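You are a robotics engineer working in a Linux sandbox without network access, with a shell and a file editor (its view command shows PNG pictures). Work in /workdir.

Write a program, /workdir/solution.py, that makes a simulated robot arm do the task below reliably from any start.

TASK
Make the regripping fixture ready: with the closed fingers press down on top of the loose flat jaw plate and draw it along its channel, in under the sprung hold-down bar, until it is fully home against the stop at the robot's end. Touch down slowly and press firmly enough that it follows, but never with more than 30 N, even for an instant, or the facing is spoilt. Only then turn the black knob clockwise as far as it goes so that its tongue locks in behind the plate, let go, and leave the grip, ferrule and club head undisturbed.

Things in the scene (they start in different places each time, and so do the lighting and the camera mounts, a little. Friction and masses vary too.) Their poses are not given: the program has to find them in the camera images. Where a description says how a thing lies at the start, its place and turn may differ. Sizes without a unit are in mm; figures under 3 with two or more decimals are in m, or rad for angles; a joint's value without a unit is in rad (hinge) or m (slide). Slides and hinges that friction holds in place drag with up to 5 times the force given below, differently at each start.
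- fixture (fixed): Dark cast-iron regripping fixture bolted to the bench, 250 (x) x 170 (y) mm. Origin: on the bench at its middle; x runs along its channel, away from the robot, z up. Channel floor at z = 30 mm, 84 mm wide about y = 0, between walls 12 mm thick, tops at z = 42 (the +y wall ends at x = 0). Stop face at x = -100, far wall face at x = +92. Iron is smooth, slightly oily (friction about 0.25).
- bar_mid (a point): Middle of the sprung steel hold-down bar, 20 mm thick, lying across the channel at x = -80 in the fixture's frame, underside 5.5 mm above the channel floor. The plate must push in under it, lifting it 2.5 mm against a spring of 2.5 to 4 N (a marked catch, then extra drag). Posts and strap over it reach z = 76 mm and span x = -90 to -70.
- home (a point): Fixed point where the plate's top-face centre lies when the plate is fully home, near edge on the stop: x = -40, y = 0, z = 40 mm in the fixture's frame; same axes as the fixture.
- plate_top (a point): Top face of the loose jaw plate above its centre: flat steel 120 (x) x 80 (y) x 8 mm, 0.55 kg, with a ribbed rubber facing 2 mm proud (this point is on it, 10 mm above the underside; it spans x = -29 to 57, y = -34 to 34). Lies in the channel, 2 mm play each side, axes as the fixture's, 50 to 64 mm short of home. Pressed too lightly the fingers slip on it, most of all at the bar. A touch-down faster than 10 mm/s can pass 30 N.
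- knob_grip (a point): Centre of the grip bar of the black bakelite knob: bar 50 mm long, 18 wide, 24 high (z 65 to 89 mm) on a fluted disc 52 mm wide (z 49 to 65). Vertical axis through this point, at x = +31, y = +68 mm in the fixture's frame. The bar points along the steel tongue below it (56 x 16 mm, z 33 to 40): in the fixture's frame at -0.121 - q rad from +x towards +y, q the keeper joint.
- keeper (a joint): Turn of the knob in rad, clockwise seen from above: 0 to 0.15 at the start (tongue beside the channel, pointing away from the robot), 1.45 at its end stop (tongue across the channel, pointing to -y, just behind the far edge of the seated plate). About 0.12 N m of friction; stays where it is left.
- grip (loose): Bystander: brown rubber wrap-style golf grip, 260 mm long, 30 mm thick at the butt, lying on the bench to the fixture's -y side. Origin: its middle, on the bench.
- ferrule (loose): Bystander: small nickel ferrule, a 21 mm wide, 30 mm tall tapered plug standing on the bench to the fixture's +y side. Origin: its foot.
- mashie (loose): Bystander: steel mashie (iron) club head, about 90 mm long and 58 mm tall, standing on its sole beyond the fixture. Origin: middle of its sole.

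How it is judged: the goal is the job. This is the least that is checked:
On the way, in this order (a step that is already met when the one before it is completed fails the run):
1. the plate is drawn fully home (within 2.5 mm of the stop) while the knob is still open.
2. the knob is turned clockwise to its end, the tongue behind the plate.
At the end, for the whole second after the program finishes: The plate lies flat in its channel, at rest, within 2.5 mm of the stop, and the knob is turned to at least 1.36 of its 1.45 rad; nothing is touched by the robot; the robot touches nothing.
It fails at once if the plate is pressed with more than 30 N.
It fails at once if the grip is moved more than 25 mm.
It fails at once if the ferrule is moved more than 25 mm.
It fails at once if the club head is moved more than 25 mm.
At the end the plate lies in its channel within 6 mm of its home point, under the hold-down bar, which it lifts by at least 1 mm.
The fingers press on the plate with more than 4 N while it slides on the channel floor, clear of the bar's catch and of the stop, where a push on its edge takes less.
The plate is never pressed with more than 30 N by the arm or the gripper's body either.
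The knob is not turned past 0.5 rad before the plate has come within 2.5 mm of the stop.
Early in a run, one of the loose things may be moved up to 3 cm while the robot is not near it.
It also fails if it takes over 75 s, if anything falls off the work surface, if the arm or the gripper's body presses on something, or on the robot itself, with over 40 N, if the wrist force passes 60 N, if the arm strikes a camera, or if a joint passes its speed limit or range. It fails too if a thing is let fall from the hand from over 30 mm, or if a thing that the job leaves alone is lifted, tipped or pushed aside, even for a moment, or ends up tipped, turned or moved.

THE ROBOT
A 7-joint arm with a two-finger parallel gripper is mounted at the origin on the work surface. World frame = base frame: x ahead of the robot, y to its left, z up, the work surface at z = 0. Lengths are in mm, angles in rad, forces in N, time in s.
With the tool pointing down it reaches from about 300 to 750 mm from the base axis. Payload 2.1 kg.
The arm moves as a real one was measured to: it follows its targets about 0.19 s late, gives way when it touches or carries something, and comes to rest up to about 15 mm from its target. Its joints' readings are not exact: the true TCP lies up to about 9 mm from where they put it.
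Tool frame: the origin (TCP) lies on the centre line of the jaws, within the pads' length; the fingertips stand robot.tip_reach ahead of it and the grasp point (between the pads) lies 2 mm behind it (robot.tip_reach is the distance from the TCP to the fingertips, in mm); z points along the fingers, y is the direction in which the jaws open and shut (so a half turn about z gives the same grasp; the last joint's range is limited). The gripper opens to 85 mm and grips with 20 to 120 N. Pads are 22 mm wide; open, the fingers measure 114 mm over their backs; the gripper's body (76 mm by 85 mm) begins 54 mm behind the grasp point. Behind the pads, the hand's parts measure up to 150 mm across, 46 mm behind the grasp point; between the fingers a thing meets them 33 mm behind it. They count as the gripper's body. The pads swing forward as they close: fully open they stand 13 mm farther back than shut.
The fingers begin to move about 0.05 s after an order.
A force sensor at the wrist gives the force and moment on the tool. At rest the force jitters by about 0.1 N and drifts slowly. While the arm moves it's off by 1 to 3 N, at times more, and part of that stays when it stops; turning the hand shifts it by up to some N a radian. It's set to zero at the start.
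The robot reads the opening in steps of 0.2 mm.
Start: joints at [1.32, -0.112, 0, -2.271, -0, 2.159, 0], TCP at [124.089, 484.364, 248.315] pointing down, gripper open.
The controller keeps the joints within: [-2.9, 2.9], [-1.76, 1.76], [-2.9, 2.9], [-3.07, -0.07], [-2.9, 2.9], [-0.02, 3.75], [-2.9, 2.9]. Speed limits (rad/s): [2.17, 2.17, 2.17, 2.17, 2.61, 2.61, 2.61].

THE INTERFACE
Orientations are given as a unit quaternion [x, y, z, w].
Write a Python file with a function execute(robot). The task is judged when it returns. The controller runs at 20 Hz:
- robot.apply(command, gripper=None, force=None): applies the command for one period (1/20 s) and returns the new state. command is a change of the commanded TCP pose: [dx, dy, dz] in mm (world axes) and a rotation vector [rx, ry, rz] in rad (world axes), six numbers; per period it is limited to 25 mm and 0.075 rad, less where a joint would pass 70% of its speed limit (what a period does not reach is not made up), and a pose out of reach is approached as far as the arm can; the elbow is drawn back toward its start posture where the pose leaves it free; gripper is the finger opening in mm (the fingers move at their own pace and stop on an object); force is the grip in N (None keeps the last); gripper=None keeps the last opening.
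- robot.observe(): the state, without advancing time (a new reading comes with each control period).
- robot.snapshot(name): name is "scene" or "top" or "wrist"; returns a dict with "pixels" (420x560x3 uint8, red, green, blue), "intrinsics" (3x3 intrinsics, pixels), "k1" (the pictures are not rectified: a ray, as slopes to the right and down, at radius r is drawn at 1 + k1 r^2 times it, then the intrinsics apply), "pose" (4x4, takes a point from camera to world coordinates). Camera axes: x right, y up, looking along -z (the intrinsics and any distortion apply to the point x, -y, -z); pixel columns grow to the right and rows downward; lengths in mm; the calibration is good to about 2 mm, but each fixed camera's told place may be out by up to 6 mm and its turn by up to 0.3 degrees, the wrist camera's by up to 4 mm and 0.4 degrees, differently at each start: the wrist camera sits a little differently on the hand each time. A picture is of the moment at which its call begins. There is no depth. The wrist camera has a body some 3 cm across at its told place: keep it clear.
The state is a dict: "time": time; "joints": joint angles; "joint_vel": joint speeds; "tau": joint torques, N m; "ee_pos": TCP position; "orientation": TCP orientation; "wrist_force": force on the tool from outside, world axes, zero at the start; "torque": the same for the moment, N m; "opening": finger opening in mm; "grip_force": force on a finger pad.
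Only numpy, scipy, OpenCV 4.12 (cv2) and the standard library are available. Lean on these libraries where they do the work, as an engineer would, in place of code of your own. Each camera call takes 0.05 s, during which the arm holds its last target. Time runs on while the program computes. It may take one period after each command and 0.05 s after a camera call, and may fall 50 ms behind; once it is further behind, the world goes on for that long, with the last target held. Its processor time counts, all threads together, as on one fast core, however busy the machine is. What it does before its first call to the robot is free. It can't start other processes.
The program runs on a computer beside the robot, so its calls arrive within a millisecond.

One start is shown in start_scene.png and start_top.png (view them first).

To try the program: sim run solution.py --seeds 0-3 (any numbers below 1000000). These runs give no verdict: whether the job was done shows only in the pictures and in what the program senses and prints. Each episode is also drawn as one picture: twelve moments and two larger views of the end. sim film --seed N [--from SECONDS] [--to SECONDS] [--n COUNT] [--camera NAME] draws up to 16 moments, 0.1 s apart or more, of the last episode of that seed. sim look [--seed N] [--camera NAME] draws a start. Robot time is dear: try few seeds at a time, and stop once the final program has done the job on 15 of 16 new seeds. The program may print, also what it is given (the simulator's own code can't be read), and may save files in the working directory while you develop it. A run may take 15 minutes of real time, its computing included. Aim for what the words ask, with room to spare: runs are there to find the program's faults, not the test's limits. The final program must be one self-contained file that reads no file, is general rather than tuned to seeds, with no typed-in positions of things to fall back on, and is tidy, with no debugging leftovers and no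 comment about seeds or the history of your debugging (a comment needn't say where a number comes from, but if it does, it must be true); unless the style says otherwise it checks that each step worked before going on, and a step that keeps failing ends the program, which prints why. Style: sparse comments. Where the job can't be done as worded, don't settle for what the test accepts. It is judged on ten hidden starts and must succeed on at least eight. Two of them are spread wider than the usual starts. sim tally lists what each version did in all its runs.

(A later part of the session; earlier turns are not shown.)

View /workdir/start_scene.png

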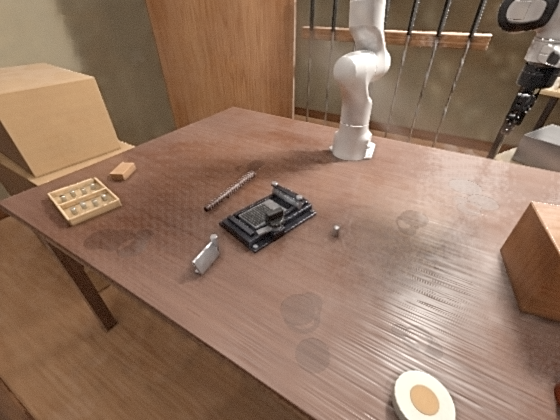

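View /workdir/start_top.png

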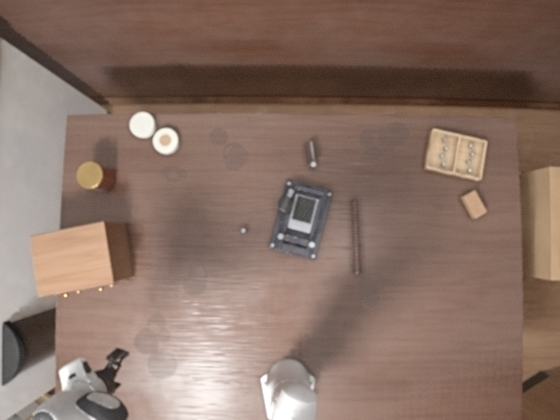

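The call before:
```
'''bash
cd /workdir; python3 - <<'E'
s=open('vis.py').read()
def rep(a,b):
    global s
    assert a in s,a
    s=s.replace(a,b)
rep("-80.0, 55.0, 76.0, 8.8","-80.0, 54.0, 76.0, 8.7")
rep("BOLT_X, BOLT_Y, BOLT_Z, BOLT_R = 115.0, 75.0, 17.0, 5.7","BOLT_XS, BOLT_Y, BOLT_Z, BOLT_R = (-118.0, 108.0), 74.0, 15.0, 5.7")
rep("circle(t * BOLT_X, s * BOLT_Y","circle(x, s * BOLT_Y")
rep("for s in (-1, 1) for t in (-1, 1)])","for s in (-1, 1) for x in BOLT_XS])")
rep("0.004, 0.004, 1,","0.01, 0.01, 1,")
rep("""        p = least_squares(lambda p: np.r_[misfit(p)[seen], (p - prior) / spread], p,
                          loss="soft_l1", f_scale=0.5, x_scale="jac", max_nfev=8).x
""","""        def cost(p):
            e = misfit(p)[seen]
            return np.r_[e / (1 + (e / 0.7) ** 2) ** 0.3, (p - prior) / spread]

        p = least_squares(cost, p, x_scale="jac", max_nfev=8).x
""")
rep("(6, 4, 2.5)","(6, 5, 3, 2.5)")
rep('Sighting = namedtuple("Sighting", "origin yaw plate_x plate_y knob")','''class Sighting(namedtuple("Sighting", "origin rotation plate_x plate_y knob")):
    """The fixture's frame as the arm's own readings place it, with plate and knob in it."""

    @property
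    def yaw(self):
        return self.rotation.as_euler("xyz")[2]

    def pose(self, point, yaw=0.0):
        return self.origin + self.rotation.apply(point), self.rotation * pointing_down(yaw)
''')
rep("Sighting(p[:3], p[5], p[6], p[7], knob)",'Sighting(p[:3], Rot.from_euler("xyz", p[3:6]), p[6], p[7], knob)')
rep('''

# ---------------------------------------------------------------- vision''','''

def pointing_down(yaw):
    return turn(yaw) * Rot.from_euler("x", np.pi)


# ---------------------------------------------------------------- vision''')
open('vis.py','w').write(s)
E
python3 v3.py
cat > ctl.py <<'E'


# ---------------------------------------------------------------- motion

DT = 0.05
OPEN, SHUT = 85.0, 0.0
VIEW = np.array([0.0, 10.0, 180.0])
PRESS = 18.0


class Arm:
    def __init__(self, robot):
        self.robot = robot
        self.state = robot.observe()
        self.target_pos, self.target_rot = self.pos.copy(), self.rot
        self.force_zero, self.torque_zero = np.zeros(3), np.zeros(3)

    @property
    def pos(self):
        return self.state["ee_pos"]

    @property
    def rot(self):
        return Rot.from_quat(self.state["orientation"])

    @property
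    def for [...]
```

```text
(array([576.,  72.,   0.]), np.float64(0.3200000000000012)) 0.08881402015686035
[ 5.9674e+02  5.2683e+01  4.2240e+00 -2.0000e-02 -1.1000e-02  3.2200e-01
  1.4285e+01 -1.6500e-01 -1.0000e-03] 0.0849999999999999 57 48 38 56 68 0.1
[ 5.95811e+02  5.46600e+01  4.00400e+00 -2.00000e-02 -1.10000e-02
  3.25000e-01  1.44530e+01 -2.49000e-01 -1.00000e-03] 0.0899999999999999 55 48 30 49 68 0.1
the wrist picture does not match the fixture and plate
(array([624., -28.,   0.]), np.float64(-0.3199999999999994)) 0.07894563674926758
[ 6.30526e+02 -4.33090e+01  5.14100e+00 -1.90000e-02 -1.80000e-02
 -3.30000e-01  2.14410e+01  6.02000e-01  4.00000e-03] 0.0899999999999999 65 48 42 56 66 0.1
[ 6.30458e+02 -4.08320e+01  4.95500e+00 -1.70000e-02 -1.90000e-02
 -3.28000e-01  2.14020e+01  6.30000e-01  3.00000e-03] 0.08499999999999991 53 48 34 56 67 0.1
[ 6.31144e+02 -3.94960e+01  5.26700e+00 -9.00000e-03 -1.00000e-02
 -2.92000e-01  1.93320e+01 -3.55900e+00 -2.80000e-02] 0.19999999999999984 36 27 10 46 55 0.09
(array([624., -92.,   0.]), np.float64(-0.27999999999999936)) 0.07677149772644043
[ 6.27388e+02 -1.07041e+02  3.56200e+00 -1.50000e-02 -1.50000e-02
 -2.82000e-01  1.83090e+01  3.66000e-01 -7.00000e-03] 0.06499999999999992 65 48 42 56 68 0.09
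[ 6.27324e+02 -1.05190e+02  3.29900e+00 -1.30000e-02 -1.50000e-02
 -2.81000e-01  1.83970e+01  5.04000e-01 -7.00000e-03] 0.04499999999999992 53 48 35 56 68 0.1
the wrist picture does not match the fixture and plate
seed 0: ran (57.4 s, 0.4 s of it while the program computed)
  peaks (forces smoothed over 0.04 s; joint_speed as a share of its limit): {'wrist_N': 22.05, 'joint_speed': 0.42}
  printed:
    t4.5 [630.6 -41.7   5.2] [-0.018 -0.019 -0.329] plate 21.44 0.60 knob 0.085
    t5.7 [630.3 -42.2   5. ] [-0.018 -0.018 -0.33 ] plate 21.49 0.67 knob 0.08
    t38.2 [630.7 -42.1   4.9] [-0.019 -0.019 -0.33 ] plate -38.92 0.04 knob 0.085
    t55.9 [630.6 -41.4   4.3] [-0.003 -0.013 -0.333] plate -38.52 -0.43 knob 1.44
    d/log_1799219416233.pkl
      start  t0.1 fz max 1.1 fxy max 3.5 mz max 0.01
      touch  t10.0 fz max 3.1 fxy max 1.0 mz max 0.01
      press  t14.4 fz max 13.1 fxy max 4.6 mz max 0.01
      draw   t19.4 fz max 17.8 fxy max 15.8 mz max 0.01
      lift   t32.0 fz max 19.4 fxy max 14.0 mz max 0.02
      down   t40.6 fz max 0.6 fxy max 0.6 mz max 0.02
      close  t44.4 fz max 0.7 fxy max 1.2 mz max 0.25
      turn   t46.1 fz max 2.3 fxy max 4.1 mz max 1.51
      open   t50.4 fz max 1.4 fxy max 3.8 mz max 1.70
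seed 0 drawn, picture: /workdir/pics/film_5_0.png
1 run
9.96 touch [45.6 -2.5 71.2] c [53.2 -1.8 70.3] F [ 0.1 -0.0  0.1] q -0.121 -0.114 mz 0.01 op 0.0
10.11 touch [45.6 -2.5 71.1] c [53.4 -1.8 69.5] F [-0.0  0.0  0.1] q -0.121 -0.114 mz -0.01 op 0.0
10.26 touch [45.6 -2.5 70.6] c [53.6 -1.7 68.8] F [-0.2  0.0  0.1] q -0.121 -0.114 mz -0.01 op 0.0
10.41 touch [45.6 -2.5 69.7] c [53.9 -1.7 68.0] F [-0.1  0.1  0.2] q -0.121 -0.114 mz 0.00 op 0.0
10.56 touch [45.6 -2.5 68.8] c [54.1 -1.6 67.3] F [0.0 0.2 0.2] q -0.121 -0.114 mz 0.01 op 0.0
10.71 touch [45.7 -2.5 68.1] c [54.3 -1.6 66.5] F [0.2 0.0 0.2] q -0.121 -0.114 mz -0.01 op 0.0
10.86 touch [46.0 -2.5 67.4] c [54.4 -1.5 65.8] F [0.1 0.0 0.2] q -0.121 -0.114 mz 0.01 op 0.0
11.01 touch [46.1 -2.4 66.7] c [54.5 -1.5 65.0] F [0.1 0.2 0.1] q -0.121 -0.114 mz 0.00 op 0.0
11.16 touch [46.3 -2.4 65.9] c [54.6 -1.5 64.3] F [-0.2  0.1 -0.0] q -0.121 -0.114 mz -0.00 op 0.0
11.31 touch [46.4 -2.4 65.2] c [54.7 -1.5 63.5] F [-0.1 -0.0 -0.0] q -0.121 -0.114 mz -0.01 op 0.0
11.46 touch [46.4 -2.4 64.4] c [54.7 -1.4 62.8] F [ 0.2  0.1 -0.0] q -0.121 -0.114 mz -0.01 op 0.0
11.61 touch [46.5 -2.4 63.7] c [54.7 -1.4 62.0] F [-0.1  0.0  0.0] q -0.121 -0.114 mz 0.01 op 0.0
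11.76 touch [46.5 -2.4 62.9] c [54.7 -1.4 61.3] F [0.1 0.1 0.1] q -0.121 -0.114 mz -0.01 op 0.0
11.91 touch [46.5 -2.4 62.2] c [54.7 -1.4 60.5] F [0.3 0.1 0.2] q -0.121 -0.114 mz -0.02 op 0.0
12.06 touch [46.5 -2.3 61.4] c [54.7 -1.4 59.8] F [ 0.2  0.3 -0.1] q -0.121 -0.114 mz -0.01 op 0.0
12.21 touch [46.5 -2.3 60.7] c [54.7 -1.4 59.0] F [0.1 0.0 0.2] q -0.121 -0.114 mz -0.00 op 0.0
12.36 touch [46.5 -2.3 60.0] c [54.7 -1.4 58.3] F [ 0.2  0.3 -0.1] q -0.121 -0.114 mz -0.01 op 0.0
12.51 touch [46.5 -2.3 59.2] c [54.7 -1.4 57.5] F [-0.0  0.5 -0.0] q -0.121 -0.114 mz 0.01 op 0.0
12.66 touch [46.5 -2.3 58.5] c [54.7 -1.4 56.8] F [0.3 0.3 0.3] q -0.121 -0.114 mz -0.01 op 0.0
12.81 touch [46.5 -2.3 57.7] c [54.7 -1.4 56.0] F [0.2 0.6 0.1] q -0.121 -0.114 mz -0.01 op 0.0
12.96 touch [46.5 -2.3 57.0] c [54.7 -1.4 55.3] F [0.3 0.2 0.3] q -0.121 -0.114 mz 0.00 op 0.0
13.11 touch [46.5 -2.4 56.2] c [54.7 -1.4 54.5] F [0.2 0.4 0.0] q -0.121 -0.114 mz 0.00 op 0.0
13.26 touch [46.5 -2.4 55.5] c [54.7 -1.4 53.8] F [0.2 0.2 0.1] q -0.121 -0.114 mz -0.00 op 0.0
13.41 touch [46.6 -2.3 55.0] c [54.7 -1.4 53.0] F [0.2 0.0 0.3] q -0.121 -0.114 mz -0.00 op 0.0
13.56 touch [46.6 -2.3 55.0] c [54.6 -1.4 52.3] F [-0.5 -0.1  1.3] q -0.121 -0.114 mz 0.00 op -0.0
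13.71 touch [46.6 -2.3 55.0] c [54.6 -1.4 51.5] F [-0.5 -0.1  1.6] q -0.121 -0.114 mz 0.01 op -0.0
13.86 touch [46.6 -2.3 55.0] c [54.6 -1.4 50.8] F [-0.6 -0.2  1.8] q -0.121 -0.114 mz 0.00 op -0.0
14.01 touch [46.6 -2.3 55.0] c [54.6 -1.4 50.0] F [-0.8 -0.1  2.3] q -0.121 -0.114 mz -0.01 op -0.0
14.16 touch [46.6 -2.3 54.9] c [54.5 -1.4 49.3] F [-0.8 -0.1  2.7] q -0.121 -0.114 mz 0.01 op -0.0
14.31 touch [46.6 -2.3 54.9] c [54.5 -1.4 48.5] F [-0.9 -0.2  3.1] q -0.121 -0.114 mz -0.01 op -0.0
14.46 press [46.6 -2.3 54.9] c [54.5 -1.4 47.8] F [-1.0 -0.2  3.5] q -0.121 -0.114 mz 0.00 op -0.0
14.61 press [46.6 -2.3 54.9] c [54.5 -1.4 47.0] F [-1.3 -0.2  4.0] q -0.121 -0.114 mz -0.01 op 0.0
14.76 press [46.6 -2.3 54.9] c [54.5 -1.4 46.3] F [-1.3 -0.3  4.3] q -0.121 -0.114 mz -0.02 op 0.0
14.91 press [46.6 -2.3 54.9] c [54.5 -1.4 45.5] F [-1.6 -0.2  4.8] q -0.121 -0.114 mz -0.02 op 0.0
15.06 press [46.6 -2.3 54.9] c [54.5 -1.4 44.8] F [-1.7 -0.1  5.2] q -0.121 -0.114 mz -0.01 op 0.0
15.21 press [46.6 -2.3 54.8] c [54.5 -1.4 44.0] F [-1.8 -0.4  5.5] q -0.121 -0.114 mz -0.00 op 0.0
15.36 press [46.6 -2.3 54.8] c [54.5 -1.4 43.3] F [-1.9 -0.4  6.0] q -0.121 -0.114 mz -0.01 op 0.0
15.51 press [46.6 -2.3 54.8] c [54.5 -1.4 42.6] F [-2.1 -0.5  6.4] q -0.121 -0.114 mz 0.00 op 0.0
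15.66 press [46.5 -2.3 54.8] c [54.5 -1.4 41.9] F [-2.2 -0.5  6.7] q -0.121 -0.114 mz -0.00 op 0.0
15.81 press [46.6 -2.3 54.8] c [54.5 -1.4 41.3] F [-2.3 -0.7  7.2] q -0.121 -0.114 mz -0.01 op 0.0
15.96 press [46.5 -2.3 54.8] c [54.5 -1.4 40.6] F [-2.5 -0.6  7.6] q -0.121 -0.114 mz 0.01 op 0.0
16.11 press [46.5 -2.3 54.8] c [54.5 -1.4 40.0] F [-2.6 -0.6  7.8] q -0.121 -0.114 mz 0.01 op 0.0
16.26 press [46.5 -2.3 54.8] c [54.5 -1.4 39.4] F [-2.6 -0.5  8.3] q -0.121 -0.114 mz 0.01 op 0.0
16.41 press [46.5 -2.3 54.7] c [54.5 -1.4 38.8] F [-2.8 -0.7  8.7] q -0.121 -0.114 mz -0.00 op 0.0
16.56 press [46.5 -2.4 54.7] c [54.5 -1.4 38.3] F [-2.9 -0.7  8.9] q -0.121 -0.114 mz -0.01 op 0.0
16.71 press [46.5 -2.3 54.7] c [54.5 -1.4 37.7] F [-2.9 -0.6  9.3] q -0.121 -0.114 mz -0.01 op 0.0
16.86 press [46.5 -2.3 54.7] c [54.5 -1.4 37.2] F [-3.0 -0.7  9.6] q -0.121 -0.114 mz 0.01 op 0.0
17.01 press [46.5 -2.3 54.7] c [54.5 -1.4 36.7] F [-3.1 -0.7  9.8] q -0.121 -0.114 mz -0.01 op 0.0
17.16 press [46.5 -2.3 54.7] c [54.5 -1.4 36.2] F [-3.3 -0.8 10.2] q -0.121 -0.114 mz -0.01 op 0.0
17.31 press [46.5 -2.3 54.7] c [54.5 -1.4 35.8] F [-3.4 -0.8 10.3] q -0.121 -0.114 mz -0.01 op 0.0
17.46 press [46.5 -2.3 54.7] c [54.5 -1.4 35.3] F [-3.5 -0.7 10.6] q -0.121 -0.114 mz -0.01 op 0.0
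17.61 press [46.5 -2.3 54.7] c [54.5 -1.4 34.9] F [-3.7 -0.7 10.9] q -0.121 -0.114 mz -0.01 op 0.0
17.76 press [46.5 -2.3 54.7] c [54.5 -1.4 34.5] F [-3.6 -0.8 11.2] q -0.121 -0.114 mz -0.01 op 0.0
17.91 press [46.5 -2.3 54.6] c [54.5 -1.4 34.0] F [-3.8 -0.8 11.3] q -0.121 -0.114 mz -0.01 op 0.0
18.06 press [46.5 -2.3 54.6] c [54.5 -1.4 33.6] F [-3.7 -0.9 11.4] q -0.121 -0.114 mz -0.01 op 0.0
18.21 press [46.5 -2.3 54.6] c [54.5 -1.4 33.3] F [-4.0 -0.9 11.8] q -0.120 -0.114 mz -0.01 op 0.0
18.36 press [46.5 -2.3 54.6] c [54.5 -1.4 32.9] F [-3.9 -0.8 12.1] q -0.120 -0.114 mz -0.01 op 0.0
18.51 press [46.5 -2.3 54.6] c [54.5 -1.4 32.5] F [-4.1 -0.8 12.3] q -0.120 -0.114 mz -0.01 op 0.0
18.66 press [46.5 -2.3 54.6] c [54.5 -1.4 32.2] F [-3.9 -0.9 12.2] q -0.120 -0.114 mz -0.01 op 0.0
18.81 press [46.5 -2.3 54.6] c [54.5 -1.4 31.9] F [-4.0 -0.9 12.7] q -0.120 -0.114 mz -0.02 op 0.0
18.96 press [46.5 -2.3 54.6] c [54.5 -1.4 31.6] F [-4.2 -1.0 12.8] q -0.120 -0.114 mz -0.01 op 0.0
19.11 press [46.5 -2.4 54.6] c [54.5 -1.4 31.2] F [-4.2 -1.1 13.0] q -0.120 -0.114 mz -0.01 op 0.0
19.26 press [46.5 -2.3 54.6] c [54.5 -1.4 30.9] F [-4.3 -0.9 13.1] q -0.120 -0.114 mz -0.01 op 0.0
19.41 draw [46.5 -2.3 54.6] c [54.3 -1.4 30.7] F [-4.4 -1.0 13.4] q -0.120 -0.114 mz -0.01 op 0.0
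19.56 draw [46.5 -2.3 54.6] c [53.5 -1.4 30.4] F [-4.3 -1.0 13.5] q -0.120 -0.114 mz 0.00 op 0.0
19.71 draw [46.5 -2.3 54.6] c [52.3 -1.4 30.1] F [-4.5 -1.1 13.7] q -0.120 -0.114 mz -0.01 op 0.0
19.86 draw [46.5 -2.3 54.6] c [50.7 -1.4 29.8] F [-4.5 -1.2 13.9] q -0.120 -0.114 mz -0.02 op 0.0
20.01 draw [46.5 -2.3 54.5] c [48.6 -1.4 29.6] F [-5.0 -1.4 15.0] q -0.120 -0.114 mz -0.02 op 0.0
20.16 draw [46.4 -2.3 54.5] c [46.5 -1.4 29.5] F [-5.5 -1.7 17.3] q -0.120 -0.114 mz -0.01 op 0.0
20.31 draw [46.4 -2.3 54.4] c [44.4 -1.4 29.5] F [-5.3 -1.6 17.7] q -0.120 -0.114 mz -0.01 op 0.0
20.46 draw [46.3 -2.3 54.4] c [42.3 -1.4 29.4] F [-4.4 -1.7 17.5] q -0.119 -0.114 mz -0.00 op 0.0
20.61 draw [46.1 -2.2 54.4] c [40.2 -1.4 29.4] F [-3.3 -1.5 17.1] q -0.119 -0.114 mz -0.01 op 0.0
20.76 draw [46.0 -2.2 54.4] c [38.1 -1.4 29.3] F [-2.5 -1.5 16.7] q -0.119 -0.114 mz 0.00 op 0.0
20.91 draw [45.9 -2.2 54.4] c [36.0 -1.4 29.3] F [-1.7 -1.4 16.5] q -0.119 -0.114 mz -0.01 op 0.0
21.06 draw [45.7 -2.1 54.4] c [33.9 -1.4 29.2] F [-0.9 -1.5 16.5] q -0.119 -0.114 mz -0.01 op 0.0
21.21 draw [45.6 -2.1 54.4] c [31.8 -1.5 29.1] F [-0.0 -1.4 16.2] q -0.118 -0.114 mz -0.01 op 0.0
21.36 draw [45.4 -2.1 54.4] c [29.7 -1.5 29.0] F [ 0.7 -1.1 16.2] q -0.118 -0.114 mz -0.01 op 0.0
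21.51 draw [45.3 -2.1 54.4] c [27.6 -1.5 28.9] F [ 1.4 -1.0 15.6] q -0.118 -0.114 mz -0.00 op -0.0
21.66 draw [45.1 -2.0 54.4] c [25.5 -1.5 28.7] F [ 2.3 -0.9 15.4] q -0.118 -0.114 mz -0.02 op -0.0
21.81 draw [45.0 -2.0 54.4] c [23.4 -1.5 28.6] F [ 3.2 -0.8 15.2] q -0.118 -0.114 mz -0.01 op -0.0
21.96 draw [44.9 -2.0 54.4] c [21.3 -1.6 28.4] F [ 4.2 -0.6 15.1] q -0.117 -0.114 mz -0.02 op -0.0
22.11 draw [44.7 -2.0 54.5] c [19.2 -1.6 28.2] F [ 4.9 -0.8 15.0] q -0.117 -0.114 mz -0.02 op -0.0
22.26 draw [44.6 -1.9 54.5] c [17.1 -1.6 28.0] F [ 5.6 -0.7 14.7] q -0.117 -0.114 mz -0.02 op -0.0
22.41 draw [43.7 -1.8 54.5] c [15.0 -1.6 27.8] F [ 5.5 -0.6 15.0] q -0.117 -0.114 mz -0.03 op -0.0
22.56 draw [41.9 -1.7 54.5] c [12.9 -1.7 27.7] F [ 5.6 -0.7 15.1] q -0.117 -0.114 mz -0.02 op -0.0
22.71 draw [39.9 -1.6 54.5] c [10.8 -1.7 27.5] F [ 5.8 -0.5 15.2] q -0.116 -0.114 mz -0.02 op -0.0
22.86 draw [38.0 -1.4 54.5] c [ 8.7 -1.8 27.3] F [ 5.9 -0.1 15.1] q -0.116 -0.114 mz -0.02 op -0.0
23.01 draw [36.2 -1.4 54.5] c [ 6.6 -1.9 27.2] F [ 5.4 -0.4 15.4] q -0.116 -0.114 mz -0.05 op -0.0
23.16 draw [34.3 -1.4 54.6] c [ 4.5 -1.9 27.0] F [ 5.5 -0.4 15.5] q -0.116 -0.114 mz -0.03 op -0.0
23.31 draw [32.4 -1.3 54.6] c [ 2.4 -2.0 26.9] F [ 5.5 -0.3 15.4] q -0.116 -0.114 mz -0.03 op -0.0
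23.46 draw [30.5 -1.4 54.6] c [ 0.3 -2.1 26.7] F [ 5.8 -0.4 15.8] q -0.115 -0.114 mz -0.02 op -0.0
23.61 draw [28.6 -1.4 54.6] c [-1.8 -2.1 26.6] F [ 6.0 -0.3 15.5] q -0.115 -0.114 mz -0.03 op -0.0
23.76 draw [26.6 -1.4 54.6] c [-3.9 -2.2 26.4] F [ 5.8 -0.3 15.8] q -0.115 -0.114 mz -0.04 op -0.0
23.91 draw [24.7 -1.4 54.6] c [-6.0 -2.3 26.3] F [ 6.2 -0.5 15.8] q -0.115 -0.114 mz -0.04 op -0.0
24.06 draw [22.7 -1.4 54.7] c [-8.1 -2.3 26.2] F [ 5.8 -0.3 15.5] q -0.115 -0.114 mz -0.03 op -0.0
24.21 draw [20.8 -1.4 54.7] c [-10.2  -2.4  26.0] F [ 6.0 -0.4 16.1] q -0.115 -0.114 mz -0.03 op -0.0
24.36 draw [18.8 -1.4 54.7] c [-12.3  -2.5  25.9] F [ 5.8 -0.4 16.1] q -0.115 -0.114 mz -0.03 op -0.0
24.51 draw [16.9 -1.4 54.7] c [-14.4  -2.5  25.8] F [ 5.9 -0.7 16.4] q -0.115 -0.114 mz -0.05 op -0.0
24.66 draw [14.9 -1.4 54.7] c [-15.6  -2.6  25.7] F [ 5.7 -0.0 16.3] q -0.115 -0.114 mz -0.04 op -0.0
24.81 draw [13.3 -1.4 54.8] c [-16.8  -2.7  25.6] F [ 5.5 -0.3 16.3] q -0.115 -0.114 mz -0.03 op -0.0
24.96 draw [12.1 -1.5 54.8] c [-18.0  -2.7  25.5] F [ 5.7 -0.2 16.3] q -0.115 -0.114 mz -0.01 op -0.0
25.11 draw [11.0 -1.5 54.8] c [-19.2  -2.8  25.4] F [ 5.9 -0.3 16.1] q -0.115 -0.114 mz -0.02 op -0.0
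25.26 draw [10.0 -1.5 54.8] c [-20.4  -2.9  25.3] F [ 6.1 -0.4 16.4] q -0.115 -0.114 mz -0.05 op -0.0
25.41 draw [ 9.5 -1.5 54.8] c [-21.6  -2.9  25.2] F [ 6.6  0.0 16.1] q -0.115 -0.114 mz -0.04 op -0.0
25.56 draw [ 9.4 -1.5 54.8] c [-22.8  -3.0  25.1] F [ 7.1 -0.1 15.9] q -0.115 -0.114 mz -0.05 op -0.0
25.71 draw [ 9.2 -1.4 54.8] c [-24.0  -3.0  25.0] F [ 7.4 -0.3 16.0] q -0.115 -0.114 mz -0.06 op -0.0
25.86 draw [ 9.1 -1.4 54.8] c [-25.2  -3.1  24.9] F [ 7.9 -0.0 16.2] q -0.114 -0.114 mz -0.04 op -0.0
26.01 draw [ 9.0 -1.4 54.8] c [-26.4  -3.2  24.7] F [ 8.5 -0.3 15.9] q -0.114 -0.114 mz -0.05 op -0.0
26.16 draw [ 8.9 -1.4 54.8] c [-27.6  -3.2  24.6] F [ 9.1 -0.3 15.4] q -0.114 -0.114 mz -0.05 op -0.0
26.31 draw [ 8.7 -1.4 54.8] c [-28.8  -3.3  24.5] F [ 9.5 -0.2 15.4] q -0.114 -0.114 mz -0.05 op -0.0
26.46 draw [ 8.6 -1.3 54.8] c [-30.0  -3.4  24.3] F [ 9.8 -0.2 15.5] q -0.114 -0.114 mz -0.06 op -0.0
26.61 draw [ 8.5 -1.3 54.8] c [-31.2  -3.5  24.2] F [10.4 -0.2 15.5] q -0.114 -0.114 mz -0.05 op -0.0
26.76 draw [ 8.1 -1.3 54.8] c [-32.4  -3.5  24.0] F [10.2 -0.4 15.4] q -0.114 -0.114 mz -0.06 op -0.0
26.91 draw [ 6.6 -1.2 54.8] c [-33.6  -3.6  23.9] F [ 9.5  0.0 15.7] q -0.114 -0.114 mz -0.04 op -0.0
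27.06 draw [ 4.4 -1.2 54.9] c [-34.8  -3.7  23.8] F [ 9.0 -0.1 16.4] q -0.114 -0.114 mz -0.06 op -0.0
27.21 draw [ 1.7 -1.3 54.9] c [-36.0  -3.8  23.7] F [ 7.9 -0.4 16.7] q -0.114 -0.114 mz -0.05 op -0.0
27.36 draw [-0.6 -1.5 54.9] c [-37.2  -3.8  23.6] F [ 8.1 -0.1 16.4] q -0.114 -0.114 mz -0.05 op -0.0
27.51 draw [-2.0 -1.6 54.9] c [-38.4  -3.9  23.5] F [ 8.5  0.2 17.0] q -0.114 -0.114 mz -0.05 op -0.0
27.66 draw [-3.1 -1.7 54.9] c [-39.6  -3.9  23.4] F [ 8.3  0.0 16.8] q -0.114 -0.114 mz -0.06 op -0.0
27.81 draw [-4.1 -1.7 54.9] c [-40.8  -4.0  23.4] F [ 8.4 -0.1 16.9] q -0.114 -0.114 mz -0.07 op -0.0
27.96 draw [-5.2 -1.8 54.9] c [-42.0  -4.0  23.3] F [ 8.3 -0.3 16.8] q -0.114 -0.114 mz -0.05 op -0.0
28.11 draw [-6.3 -1.8 55.0] c [-43.2  -4.1  23.2] F [ 8.3 -0.3 16.9] q -0.114 -0.114 mz -0.08 op -0.0
28.26 draw [-7.5 -1.9 55.0] c [-44.4  -4.1  23.2] F [ 8.0 -0.3 16.8] q -0.114 -0.114 mz -0.07 op -0.0
28.41 draw [-8.6 -1.9 55.0] c [-45.6  -4.1  23.1] F [ 8.4 -0.5 17.2] q -0.114 -0.114 mz -0.07 op -0.0
28.56 draw [-9.7 -2.0 55.0] c [-46.8  -4.2  23.0] F [ 8.4 -0.5 16.9] q -0.114 -0.114 mz -0.07 op -0.0
28.71 draw [-10.8  -2.0  55.0] c [-48.0  -4.2  23.0] F [ 8.4 -0.2 17.1] q -0.114 -0.114 mz -0.06 op -0.0
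< truncated lines 165-194 >
...0.114 mz -0.01 op -0.0
33.36 lift [-31.4  -1.1  55.6] c [-71.8  -4.8  35.5] F [11.2 -0.1 10.6] q -0.115 -0.114 mz -0.06 op -0.0
33.51 lift [-31.4  -1.1  55.7] c [-71.7  -4.8  37.0] F [11.0  0.1 10.1] q -0.115 -0.114 mz -0.06 op -0.0
33.66 lift [-32.7  -1.2  55.7] c [-71.5  -4.8  38.5] F [9.8 0.0 9.5] q -0.116 -0.114 mz -0.07 op -0.0
33.81 lift [-35.4  -1.2  55.8] c [-71.4  -4.8  40.0] F [ 9.0  0.7 10.8] q -0.116 -0.114 mz -0.01 op -0.0
33.96 lift [-37.5  -1.3  55.8] c [-71.3  -4.8  41.5] F [8.0 0.3 9.2] q -0.117 -0.114 mz -0.04 op -0.0
34.11 lift [-39.1  -1.4  55.8] c [-71.3  -4.8  43.0] F [7.9 0.7 8.8] q -0.117 -0.114 mz -0.02 op -0.0
34.26 lift [-40.5  -1.5  55.9] c [-71.2  -4.8  44.5] F [7.6 0.3 7.5] q -0.118 -0.114 mz -0.03 op -0.0
34.41 lift [-41.9  -1.6  55.9] c [-71.2  -4.8  46.0] F [6.6 0.5 6.7] q -0.118 -0.114 mz -0.03 op -0.0
34.56 lift [-43.4  -1.7  56.0] c [-71.2  -4.8  47.5] F [5.9 0.8 6.9] q -0.118 -0.114 mz -0.02 op -0.0
34.71 lift [-45.1  -1.9  56.0] c [-71.2  -4.8  49.0] F [5.7 0.6 6.1] q -0.119 -0.114 mz -0.01 op -0.0
34.86 lift [-46.8  -2.1  56.0] c [-71.2  -4.8  50.5] F [5.1 1.1 5.5] q -0.119 -0.114 mz -0.03 op -0.0
35.01 lift [-48.4  -2.2  56.1] c [-71.2  -4.8  52.0] F [4.9 0.8 4.6] q -0.119 -0.114 mz -0.01 op -0.0
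35.16 lift [-50.1  -2.5  56.1] c [-71.3  -4.8  53.5] F [4.6 0.6 4.2] q -0.119 -0.114 mz 0.00 op -0.0
35.31 lift [-51.7  -2.7  56.1] c [-71.3  -4.8  55.0] F [3.3 0.5 4.2] q -0.120 -0.114 mz -0.00 op -0.0
35.46 lift [-53.4  -2.9  56.2] c [-71.4  -4.8  56.5] F [3.0 0.3 3.2] q -0.120 -0.114 mz -0.01 op -0.0
35.61 lift [-55.2  -3.2  56.2] c [-71.5  -4.8  58.0] F [2.6 0.3 2.6] q -0.120 -0.114 mz -0.01 op -0.0
35.76 lift [-57.0  -3.5  56.2] c [-71.6  -4.8  59.5] F [2.4 0.7 1.9] q -0.120 -0.114 mz -0.00 op -0.0
35.91 lift [-58.8  -3.8  56.3] c [-71.7  -4.8  61.0] F [1.6 0.2 1.4] q -0.120 -0.114 mz -0.02 op -0.0
36.06 lift [-60.6  -4.1  56.3] c [-71.7  -4.8  64.7] F [1.0 0.5 1.3] q -0.121 -0.114 mz -0.01 op -0.0
36.21 lift [-63.2  -4.6  56.9] c [-71.7  -4.8  73.9] F [ 0.1 -0.3 -0.5] q -0.121 -0.114 mz -0.00 op 0.0
36.36 lift [-63.7  -4.7  62.3] c [-71.7  -4.8  86.0] F [ 0.0 -0.6 -1.0] q -0.121 -0.114 mz -0.01 op 0.0
36.51 lift [-64.1  -4.8  73.5] c [-71.7  -4.8  98.0] F [ 0.9  0.2 -0.4] q -0.121 -0.114 mz -0.01 op 0.0
36.66 lift [-64.2  -4.6  87.1] c [-71.7  -4.8 107.2] F [ 0.1  0.2 -0.3] q -0.121 -0.114 mz -0.00 op 0.0
36.81 lift [-64.3  -4.6  98.9] c [-71.7  -4.8 111.0] F [ 0.1 -0.0  0.4] q -0.121 -0.114 mz -0.00 op 0.0
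36.96 lift [-64.4  -4.7 105.4] c [-64.8  -3.7 117.3] F [0.3 0.4 0.5] q -0.121 -0.115 mz -0.00 op 13.3
37.11 lift [-63.9  -4.7 109.0] c [-48.0  -1.1 132.8] F [-0.6 -0.5 -0.7] q -0.121 -0.116 mz -0.00 op 35.8
37.26 lift [-55.1  -2.6 122.3] c [-27.3   2.0 152.0] F [-0.6 -0.3 -0.1] q -0.120 -0.118 mz -0.01 op 58.0
37.41 lift [-38.1   0.3 146.0] c [ -8.5   4.9 169.3] F [0.5 0.4 0.1] q -0.117 -0.120 mz 0.01 op 79.0
37.56 lift [-19.0   1.9 168.2] c [  2.3   6.6 179.3] F [ 0.6 -0.1  0.1] q -0.114 -0.121 mz 0.00 op 85.1
37.71 lift [ -4.6   3.1 180.4] c [  3.2   6.7 180.1] F [1.0 0.1 1.0] q -0.113 -0.121 mz 0.01 op 85.1
37.86 lift [  1.3   3.8 181.0] c [  3.2   6.7 180.1] F [ 0.1 -0.0  0.5] q -0.113 -0.121 mz -0.01 op 85.1
38.01 lift [  1.9   4.0 178.0] c [  3.2   6.7 180.1] F [0.0 0.5 0.1] q -0.113 -0.121 mz 0.00 op 85.1
38.16 lift [  1.8   4.0 177.1] c [  3.2   6.7 180.1] F [ 0.1  0.2 -0.1] q -0.113 -0.121 mz -0.00 op 85.1
38.43 lift [  2.3   4.2 177.5] c [  4.1   8.8 178.1] F [0.3 0.1 0.3] q -0.113 -0.114 mz -0.01 op 79.4
38.58 lift [  2.4   4.7 176.9] c [  8.4  18.3 168.8] F [-0.2 -0.1  0.4] q -0.114 -0.082 mz 0.00 op 58.6
38.73 lift [  3.4   9.2 172.0] c [ 14.8  32.4 155.0] F [-0.1  0.2  0.5] q -0.099 -0.035 mz 0.00 op 45.0
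38.88 lift [  5.7  20.5 161.0] c [ 21.7  47.6 140.2] F [-0.6 -1.1  0.5] q -0.059 0.015 mz -0.01 op 45.0
39.03 lift [ 10.2  37.4 146.1] c [ 27.6  60.6 127.5] F [ 0.6 -0.1 -0.7] q -0.012 0.059 mz -0.00 op 45.0
39.18 lift [ 15.3  53.7 131.0] c [ 30.9  67.8 120.5] F [-1.2  0.4 -0.3] q 0.031 0.083 mz -0.00 op 45.0
39.33 lift [ 19.5  64.2 120.3] c [ 31.1  68.4 119.9] F [-0.3  1.0 -0.1] q 0.059 0.085 mz -0.00 op 45.0
39.48 lift [ 22.4  67.0 116.9] c [ 31.1  68.4 119.9] F [-0.1 -0.3 -0.1] q 0.069 0.085 mz -0.00 op 45.0
39.63 lift [ 24.2  67.3 118.1] c [ 34.0  68.8 120.9] F [0.3 0.2 0.3] q 0.072 0.090 mz -0.01 op 45.0
39.78 lift [ 26.1  67.7 120.0] c [ 36.3  69.2 121.4] F [-0.1 -0.5 -0.0] q 0.076 0.094 mz -0.00 op 45.0
39.93 lift [ 27.8  67.9 121.5] c [ 37.9  69.4 121.1] F [ 0.1 -0.1  0.3] q 0.080 0.097 mz -0.02 op 45.0
40.08 lift [ 29.2  68.0 121.8] c [ 38.9  69.5 120.5] F [-0.1 -0.3 -0.1] q 0.083 0.098 mz 0.01 op 45.0
40.23 lift [ 30.1  68.2 121.1] c [ 39.4  69.7 119.9] F [-0.1 -0.1 -0.0] q 0.084 0.098 mz 0.00 op 45.0
40.38 lift [ 30.8  68.5 120.1] c [ 39.6  69.7 119.7] F [-0.1 -0.1  0.0] q 0.085 0.099 mz -0.02 op 45.0
40.53 lift [ 31.1  68.6 119.5] c [ 39.6  69.7 119.7] F [ 0.1 -0.1  0.2] q 0.085 0.099 mz 0.00 op 45.0
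40.68 down [ 31.3  68.7 119.6] c [ 39.6  69.7 118.7] F [ 0.1 -0.1  0.2] q 0.085 0.099 mz 0.00 op 45.0
40.83 down [ 31.4  68.7 119.2] c [ 39.7  69.7 114.2] F [-0.3  0.1  0.2] q 0.085 0.099 mz 0.01 op 45.0
40.98 down [ 31.7  68.9 116.5] c [ 39.7  69.7 107.4] F [-0.0 -0.4  0.1] q 0.085 0.099 mz 0.00 op 45.0
41.13 down [ 32.1  69.3 110.5] c [39.7 69.7 99.9] F [-0.4  0.0  0.4] q 0.085 0.099 mz -0.00 op 45.0
41.28 down [ 32.4  69.6 102.5] c [39.7 69.7 93.2] F [ 0.5  0.0 -0.3] q 0.085 0.099 mz 0.00 op 45.0
41.43 down [32.5 69.8 94.9] c [39.7 69.7 88.7] F [ 0.4  0.3 -0.7] q 0.085 0.099 mz -0.00 op 45.0
41.58 down [32.6 69.8 89.3] c [39.7 69.7 87.7] F [ 0.3 -0.1 -0.1] q 0.085 0.099 mz 0.01 op 45.0
41.73 down [32.6 69.8 87.0] c [39.7 69.7 87.7] F [-0.1  0.0 -0.1] q 0.085 0.099 mz -0.00 op 45.0
41.88 down [32.7 69.8 87.0] c [39.3 69.3 87.9] F [-0.2  0.1  0.1] q 0.085 0.098 mz -0.00 op 45.0
42.03 down [32.8 69.7 87.1] c [38.8 68.8 88.2] F [-0.0 -0.0  0.1] q 0.085 0.098 mz 0.00 op 45.0
42.18 down [33.1 69.4 87.1] c [38.1 68.4 88.6] F [0.2 0.0 0.0] q 0.086 0.098 mz 0.00 op 45.0
42.33 down [33.3 69.0 87.1] c [37.4 68.1 88.9] F [ 0.0 -0.2 -0.1] q 0.087 0.097 mz 0.00 op 45.0
42.48 down [33.4 68.8 87.1] c [36.6 67.9 89.2] F [ 0.3 -0.1 -0.2] q 0.087 0.097 mz 0.01 op 45.0
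42.63 down [33.4 68.7 87.1] c [35.8 67.7 89.5] F [ 0.0 -0.1 -0.0] q 0.087 0.096 mz -0.00 op 45.0
42.78 down [33.4 68.7 87.1] c [35.0 67.6 89.8] F [0.1 0.0 0.0] q 0.087 0.095 mz 0.00 op 45.0
42.93 down [33.4 68.7 87.1] c [34.2 67.5 90.1] F [-0.1  0.1 -0.0] q 0.087 0.094 mz 0.00 op 45.0
43.08 down [33.4 68.7 87.1] c [33.4 67.4 90.4] F [ 0.1 -0.1 -0.0] q 0.087 0.093 mz -0.00 op 45.0
43.23 down [33.4 68.7 87.1] c [32.6 67.2 90.7] F [-0.0  0.0  0.1] q 0.087 0.092 mz 0.00 op 45.0
43.38 down [33.3 68.7 86.9] c [31.8 67.1 91.0] F [-0.0  0.2 -0.1] q 0.087 0.091 mz 0.01 op 45.0
43.53 down [33.0 68.6 86.5] c [31.0 67.0 91.4] F [-0.0 -0.0  0.1] q 0.087 0.090 mz 0.00 op 45.0
43.68 down [32.8 68.5 86.1] c [30.4 66.9 92.0] F [-0.1 -0.0  0.0] q 0.087 0.090 mz 0.00 op 45.0
43.83 down [32.5 68.4 86.1] c [29.8 66.9 92.7] F [0.0 0.1 0.1] q 0.087 0.089 mz -0.01 op 45.0
43.98 down [32.2 68.3 86.6] c [29.3 66.9 93.3] F [ 0.3 -0.1  0.1] q 0.087 0.088 mz 0.00 op 45.0
44.13 down [31.8 68.1 87.4] c [29.0 66.9 93.7] F [ 0.1 -0.1 -0.0] q 0.087 0.087 mz -0.00 op 45.0
44.28 down [31.5 68.0 88.0] c [29.0 66.9 93.7] F [ 0.1  0.2 -0.2] q 0.087 0.087 mz 0.02 op 45.0
44.43 close [31.3 67.9 88.2] c [29.0 66.9 93.7] F [-0.0  0.1  0.1] q 0.087 0.087 mz -0.00 op 45.0
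44.58 close [31.2 67.9 88.2] c [29.0 66.9 93.7] F [-0.1 -0.1 -0.0] q 0.087 0.087 mz -0.01 op 37.6
44.73 close [31.1 67.8 88.1] c [29.0 66.9 93.7] F [-0.1 -0.0 -0.2] q 0.087 0.087 mz 0.00 op 34.0
44.88 close [31.1 67.8 88.1] c [29.0 66.9 93.7] F [-0.1  0.1 -0.1] q 0.087 0.087 mz -0.00 op 30.3
45.03 close [31.1 67.8 88.1] c [29.0 66.9 93.7] F [-0.1 -0.1  0.2] q 0.087 0.087 mz -0.02 op 26.7
45.18 close [31.1 67.8 88.1] c [29.0 66.9 93.7] F [-0.0 -0.0  0.0] q 0.087 0.087 mz 0.00 op 23.0
45.33 close [31.2 68.7 88.2] c [29.0 66.9 93.7] F [-0.2  1.0 -0.1] q 0.086 0.087 mz -0.00 op 19.4
45.48 close [31.2 69.2 88.5] c [29.0 66.9 93.7] F [-0.4  0.6  0.1] q 0.086 0.087 mz 0.23 op 16.7
45.63 close [31.2 69.2 88.5] c [29.0 66.9 93.7] F [-0.0  1.2  0.1] q 0.086 0.087 mz 0.24 op 16.6
45.78 close [31.2 69.3 88.5] c [29.0 66.9 93.7] F [-0.1  1.0 -0.0] q 0.086 0.087 mz 0.23 op 16.6
45.93 close [31.2 69.2 88.5] c [29.0 66.9 93.7] F [-0.2  1.1  0.2] q 0.086 0.087 mz 0.24 op 16.6
46.08 close [31.2 69.2 88.5] c [29.0 66.9 93.7] F [-0.0  0.9 -0.1] q 0.086 0.087 mz 0.24 op 16.6
46.23 turn [31.2 69.2 88.5] c [29.0 66.9 93.7] F [-0.2  1.0 -0.0] q 0.086 0.102 mz 0.24 op 16.6
46.38 turn [31.2 69.3 88.5] c [29.0 66.9 93.7] F [-0.1  0.9 -0.0] q 0.086 0.139 mz 0.27 op 16.6
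46.53 turn [31.2 69.2 88.5] c [29.0 66.9 93.7] F [-0.3  0.2  0.3] q 0.108 0.199 mz 0.27 op 16.6
46.68 turn [31.2 69.1 88.5] c [29.0 66.9 93.7] F [-0.6  0.6  0.1] q 0.157 0.274 mz 0.28 op 16.6
46.83 turn [31.1 68.9 88.5] c [29.0 66.9 93.7] F [-0.8  0.5  0.6] q 0.225 0.349 mz 0.27 op 16.6
46.98 turn [31.1 68.7 88.5] c [29.0 66.9 93.7] F [-0.4  0.8  0.3] q 0.298 0.424 mz 0.26 op 16.6
47.13 turn [30.9 68.5 88.5] c [29.0 66.9 93.7] F [-0.7 -0.1  0.9] q 0.373 0.499 mz 0.28 op 16.6
47.28 turn [30.8 68.3 88.5] c [29.0 66.9 93.7] F [-0.7 -0.2  0.7] q 0.448 0.574 mz 0.27 op 16.6
47.43 turn [30.7 68.2 88.6] c [29.0 66.9 93.7] F [-0.5 -0.4  0.7] q 0.523 0.649 mz 0.27 op 16.6
47.58 turn [30.5 68.1 88.6] c [29.0 66.9 93.7] F [-0.9 -1.3  1.1] q 0.598 0.724 mz 0.25 op 16.6
47.73 turn [30.4 67.9 88.6] c [29.0 66.9 93.7] F [-1.3 -0.7  0.8] q 0.673 0.799 mz 0.25 op 16.6
47.88 turn [30.2 67.8 88.6] c [29.0 66.9 93.7] F [-1.1  0.1  0.4] q 0.748 0.874 mz 0.27 op 16.6
48.03 turn [30.1 67.7 88.6] c [29.0 66.9 93.7] F [-1.4 -1.0  1.8] q 0.824 0.949 mz 0.26 op 16.6
48.18 turn [29.9 67.6 88.6] c [29.0 66.9 93.7] F [-1.5 -1.8  1.1] q 0.899 1.024 mz 0.27 op 16.6
48.33 turn [29.7 67.5 88.6] c [28.9 66.8 93.7] F [-1.8 -1.8  1.8] q 0.974 1.099 mz 0.25 op 16.6
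48.48 turn [29.5 67.4 88.7] c [28.9 66.8 93.8] F [-2.2 -1.7  1.8] q 1.049 1.174 mz 0.25 op 16.6
48.63 turn [29.3 67.3 88.7] c [28.8 66.7 93.9] F [-2.1 -2.8  1.9] q 1.124 1.249 mz 0.26 op 16.6
48.78 turn [29.1 67.3 88.7] c [28.6 66.6 93.9] F [-3.3 -2.0  1.3] q 1.200 1.324 mz 0.26 op 16.6
48.93 turn [28.9 67.2 88.7] c [28.5 66.5 94.0] F [-2.7 -2.6  1.8] q 1.274 1.364 mz 0.24 op 16.6
49.08 turn [28.7 67.2 88.7] c [28.4 66.4 94.1] F [-2.8 -2.7  2.0] q 1.322 1.387 mz 0.25 op 16.6
49.23 turn [28.7 67.2 88.7] c [28.2 66.2 94.2] F [-3.7 -1.6  1.8] q 1.352 1.409 mz 0.27 op 16.6
49.38 turn [28.6 67.2 88.7] c [28.1 66.2 94.3] F [-3.3 -1.6  1.8] q 1.377 1.432 mz 0.25 op 16.6
49.53 turn [28.5 67.1 88.7] c [27.9 66.1 94.4] F [-3.5 -1.6  1.8] q 1.401 1.454 mz 0.26 op 16.6
49.68 turn [28.5 67.1 88.7] c [27.7 66.0 94.5] F [-3.5 -1.3  1.7] q 1.425 1.477 mz 0.25 op 16.6
49.83 turn [28.4 67.1 88.7] c [27.6 66.0 94.5] F [-3.3 -1.5  1.5] q 1.448 1.499 mz 0.26 op 16.6
49.98 turn [28.4 67.1 88.7] c [27.4 65.9 94.6] F [-3.1 -1.8  1.5] q 1.464 1.522 mz 0.75 op 16.6
50.13 turn [28.3 67.2 88.7] c [27.3 65.8 94.7] F [-2.7 -1.8  1.4] q 1.472 1.544 mz 1.08 op 16.6
50.28 turn [28.3 67.2 88.7] c [27.2 65.7 94.7] F [-2.5 -2.3  1.5] q 1.482 1.567 mz 1.41 op 16.6
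50.43 open [28.3 67.2 88.7] c [27.1 65.6 94.8] F [-2.7 -2.7  1.4] q 1.492 1.559 mz 1.70 op 16.7
50.58 open [28.3 67.3 88.7] c [27.0 65.5 94.8] F [-1.9 -2.9  1.4] q 1.490 1.537 mz 1.60 op 16.7
50.73 open [28.2 67.3 88.7] c [26.9 65.4 94.9] F [-1.2 -2.6  1.0] q 1.485 1.514 mz 1.45 op 16.6
50.88 open [28.2 67.3 88.7] c [26.9 65.4 94.9] F [-0.7 -2.2  0.4] q 1.478 1.492 mz 1.24 op 16.6
51.03 open [28.2 67.2 88.7] c [26.9 65.3 94.9] F [ 0.3 -1.9  0.2] q 1.469 1.469 mz 0.94 op 16.6
51.18 open [28.2 67.2 88.6] c [26.9 65.3 94.9] F [ 1.0 -1.6 -0.3] q 1.461 1.447 mz 0.56 op 16.6
51.33 open [28.2 67.2 88.6] c [26.9 65.3 94.9] F [ 1.0 -1.5 -0.4] q 1.454 1.424 mz 0.19 op 16.6
51.48 open [28.3 67.0 88.4] c [26.9 65.3 94.9] F [-1.8 -1.2 -0.1] q 1.447 1.424 mz -0.01 op 20.8
51.63 open [28.2 67.3 88.4] c [26.9 65.3 94.9] F [-1.7 -1.2  0.2] q 1.441 1.424 mz -0.01 op 29.5
51.78 open [28.1 67.6 88.4] c [26.9 65.3 94.9] F [-1.6 -1.3  0.1] q 1.439 1.424 mz -0.01 op 38.3
51.93 open [28.1 67.4 88.3] c [26.9 65.3 94.9] F [-1.6 -1.5 -0.0] q 1.438 1.424 mz -0.00 op 47.0
52.08 open [28.2 67.3 88.3] c [26.9 65.3 94.9] F [-1.6 -1.5  0.2] q 1.438 1.424 mz -0.00 op 50.0
52.23 open [28.2 67.2 88.3] c [26.9 65.3 96.3] F [-1.6 -1.5  0.1] q 1.437 1.424 mz 0.00 op 50.0
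52.38 open [28.4 67.3 89.0] c [ 26.9  65.3 102.7] F [-1.7 -1.7 -0.3] q 1.436 1.424 mz -0.01 op 50.0
52.53 open [29.7 67.9 93.0] c [ 26.9  65.3 112.5] F [-1.5 -2.0 -0.1] q 1.436 1.424 mz -0.02 op 50.0
52.68 open [ 31.8  68.9 101.3] c [ 26.8  65.3 123.6] F [-1.3 -1.4 -0.7] q 1.435 1.424 mz -0.01 op 50.0
52.83 open [ 31.8  69.1 112.4] c [ 26.8  65.3 134.1] F [-0.9 -1.6 -0.1] q 1.434 1.424 mz -0.01 op 50.0
52.98 open [ 31.1  69.0 124.1] c [ 26.8  65.3 141.9] F [-1.7 -2.0  0.7] q 1.434 1.424 mz -0.02 op 50.0
53.13 open [ 30.3  68.8 133.5] c [ 26.8  65.3 144.9] F [-1.6 -1.3  0.7] q 1.433 1.424 mz -0.01 op 50.0
53.28 open [ 30.0  68.7 138.3] c [ 26.5  64.6 145.4] F [-1.5 -1.9  0.4] q 1.433 1.404 mz -0.01 op 63.0
53.43 open [ 29.9  68.5 138.9] c [ 25.6  62.4 146.7] F [-1.8 -1.3  0.3] q 1.421 1.346 mz -0.02 op 83.3
53.58 open [ 30.3  67.4 139.0] c [ 24.3  59.0 148.7] F [-1.8 -1.3 -0.7] q 1.374 1.257 mz -0.02 op 85.1
53.73 open [ 30.9  64.7 140.2] c [ 22.5  54.7 151.3] F [-1.6 -1.2  0.3] q 1.296 1.142 mz -0.03 op 85.1
53.88 open [ 30.5  60.4 142.6] c [ 20.5  49.6 154.4] F [-1.0 -1.7 -0.2] q 1.190 1.008 mz -0.03 op 85.1
54.03 open [ 29.0  55.3 145.8] c [ 18.3  44.0 157.7] F [-1.1 -1.0  0.6] q 1.063 0.860 mz -0.02 op 85.1
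54.18 open [ 27.0  49.7 149.4] c [ 15.9  38.1 161.3] F [-1.0 -1.6  0.4] q 0.921 0.704 mz -0.02 op 85.1
54.33 open [ 24.8  43.8 153.2] c [ 13.5  32.2 164.9] F [-0.1 -0.8 -0.2] q 0.769 0.546 mz -0.01 op 85.1
54.48 open [ 22.4  37.8 157.0] c [ 11.2  26.4 168.4] F [-0.2 -0.9 -0.4] q 0.612 0.392 mz -0.01 op 85.1
54.63 open [ 20.1  32.0 160.7] c [  9.0  20.9 171.7] F [-0.1 -1.1  0.2] q 0.458 0.248 mz -0.04 op 85.1
54.78 open [ 17.8  26.5 164.2] c [  7.1  16.1 174.6] F [-0.1 -0.2  0.3] q 0.312 0.120 mz 0.00 op 85.1
54.93 open [ 15.7  21.5 167.4] c [  5.5  12.1 177.0] F [ 0.4  0.0 -0.6] q 0.180 0.013 mz 0.00 op 85.1
55.08 open [ 13.9  17.3 170.1] c [  4.3   9.1 178.8] F [-0.6 -0.2  0.3] q 0.067 -0.066 mz -0.01 op 85.1
55.23 open [ 12.5  14.0 172.2] c [  3.6   7.3 179.9] F [-0.0 -0.1 -0.1] q -0.020 -0.112 mz -0.01 op 85.1
55.38 open [ 11.6  12.0 173.5] c [  3.5   7.0 180.1] F [0.2 0.4 0.4] q -0.075 -0.122 mz 0.00 op 85.1
55.53 open [ 11.0  11.7 174.0] c [  3.5   7.0 180.1] F [0.2 0.2 0.0] q -0.098 -0.122 mz -0.01 op 85.1
55.68 open [ 10.7  11.7 173.9] c [  3.5   7.0 180.1] F [0.1 0.3 0.0] q -0.105 -0.122 mz 0.00 op 85.1
55.83 open [ 10.6  11.6 173.8] c [  3.5   7.0 180.1] F [-0.1  0.6 -0.1] q -0.107 -0.122 mz -0.01 op 85.1
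```

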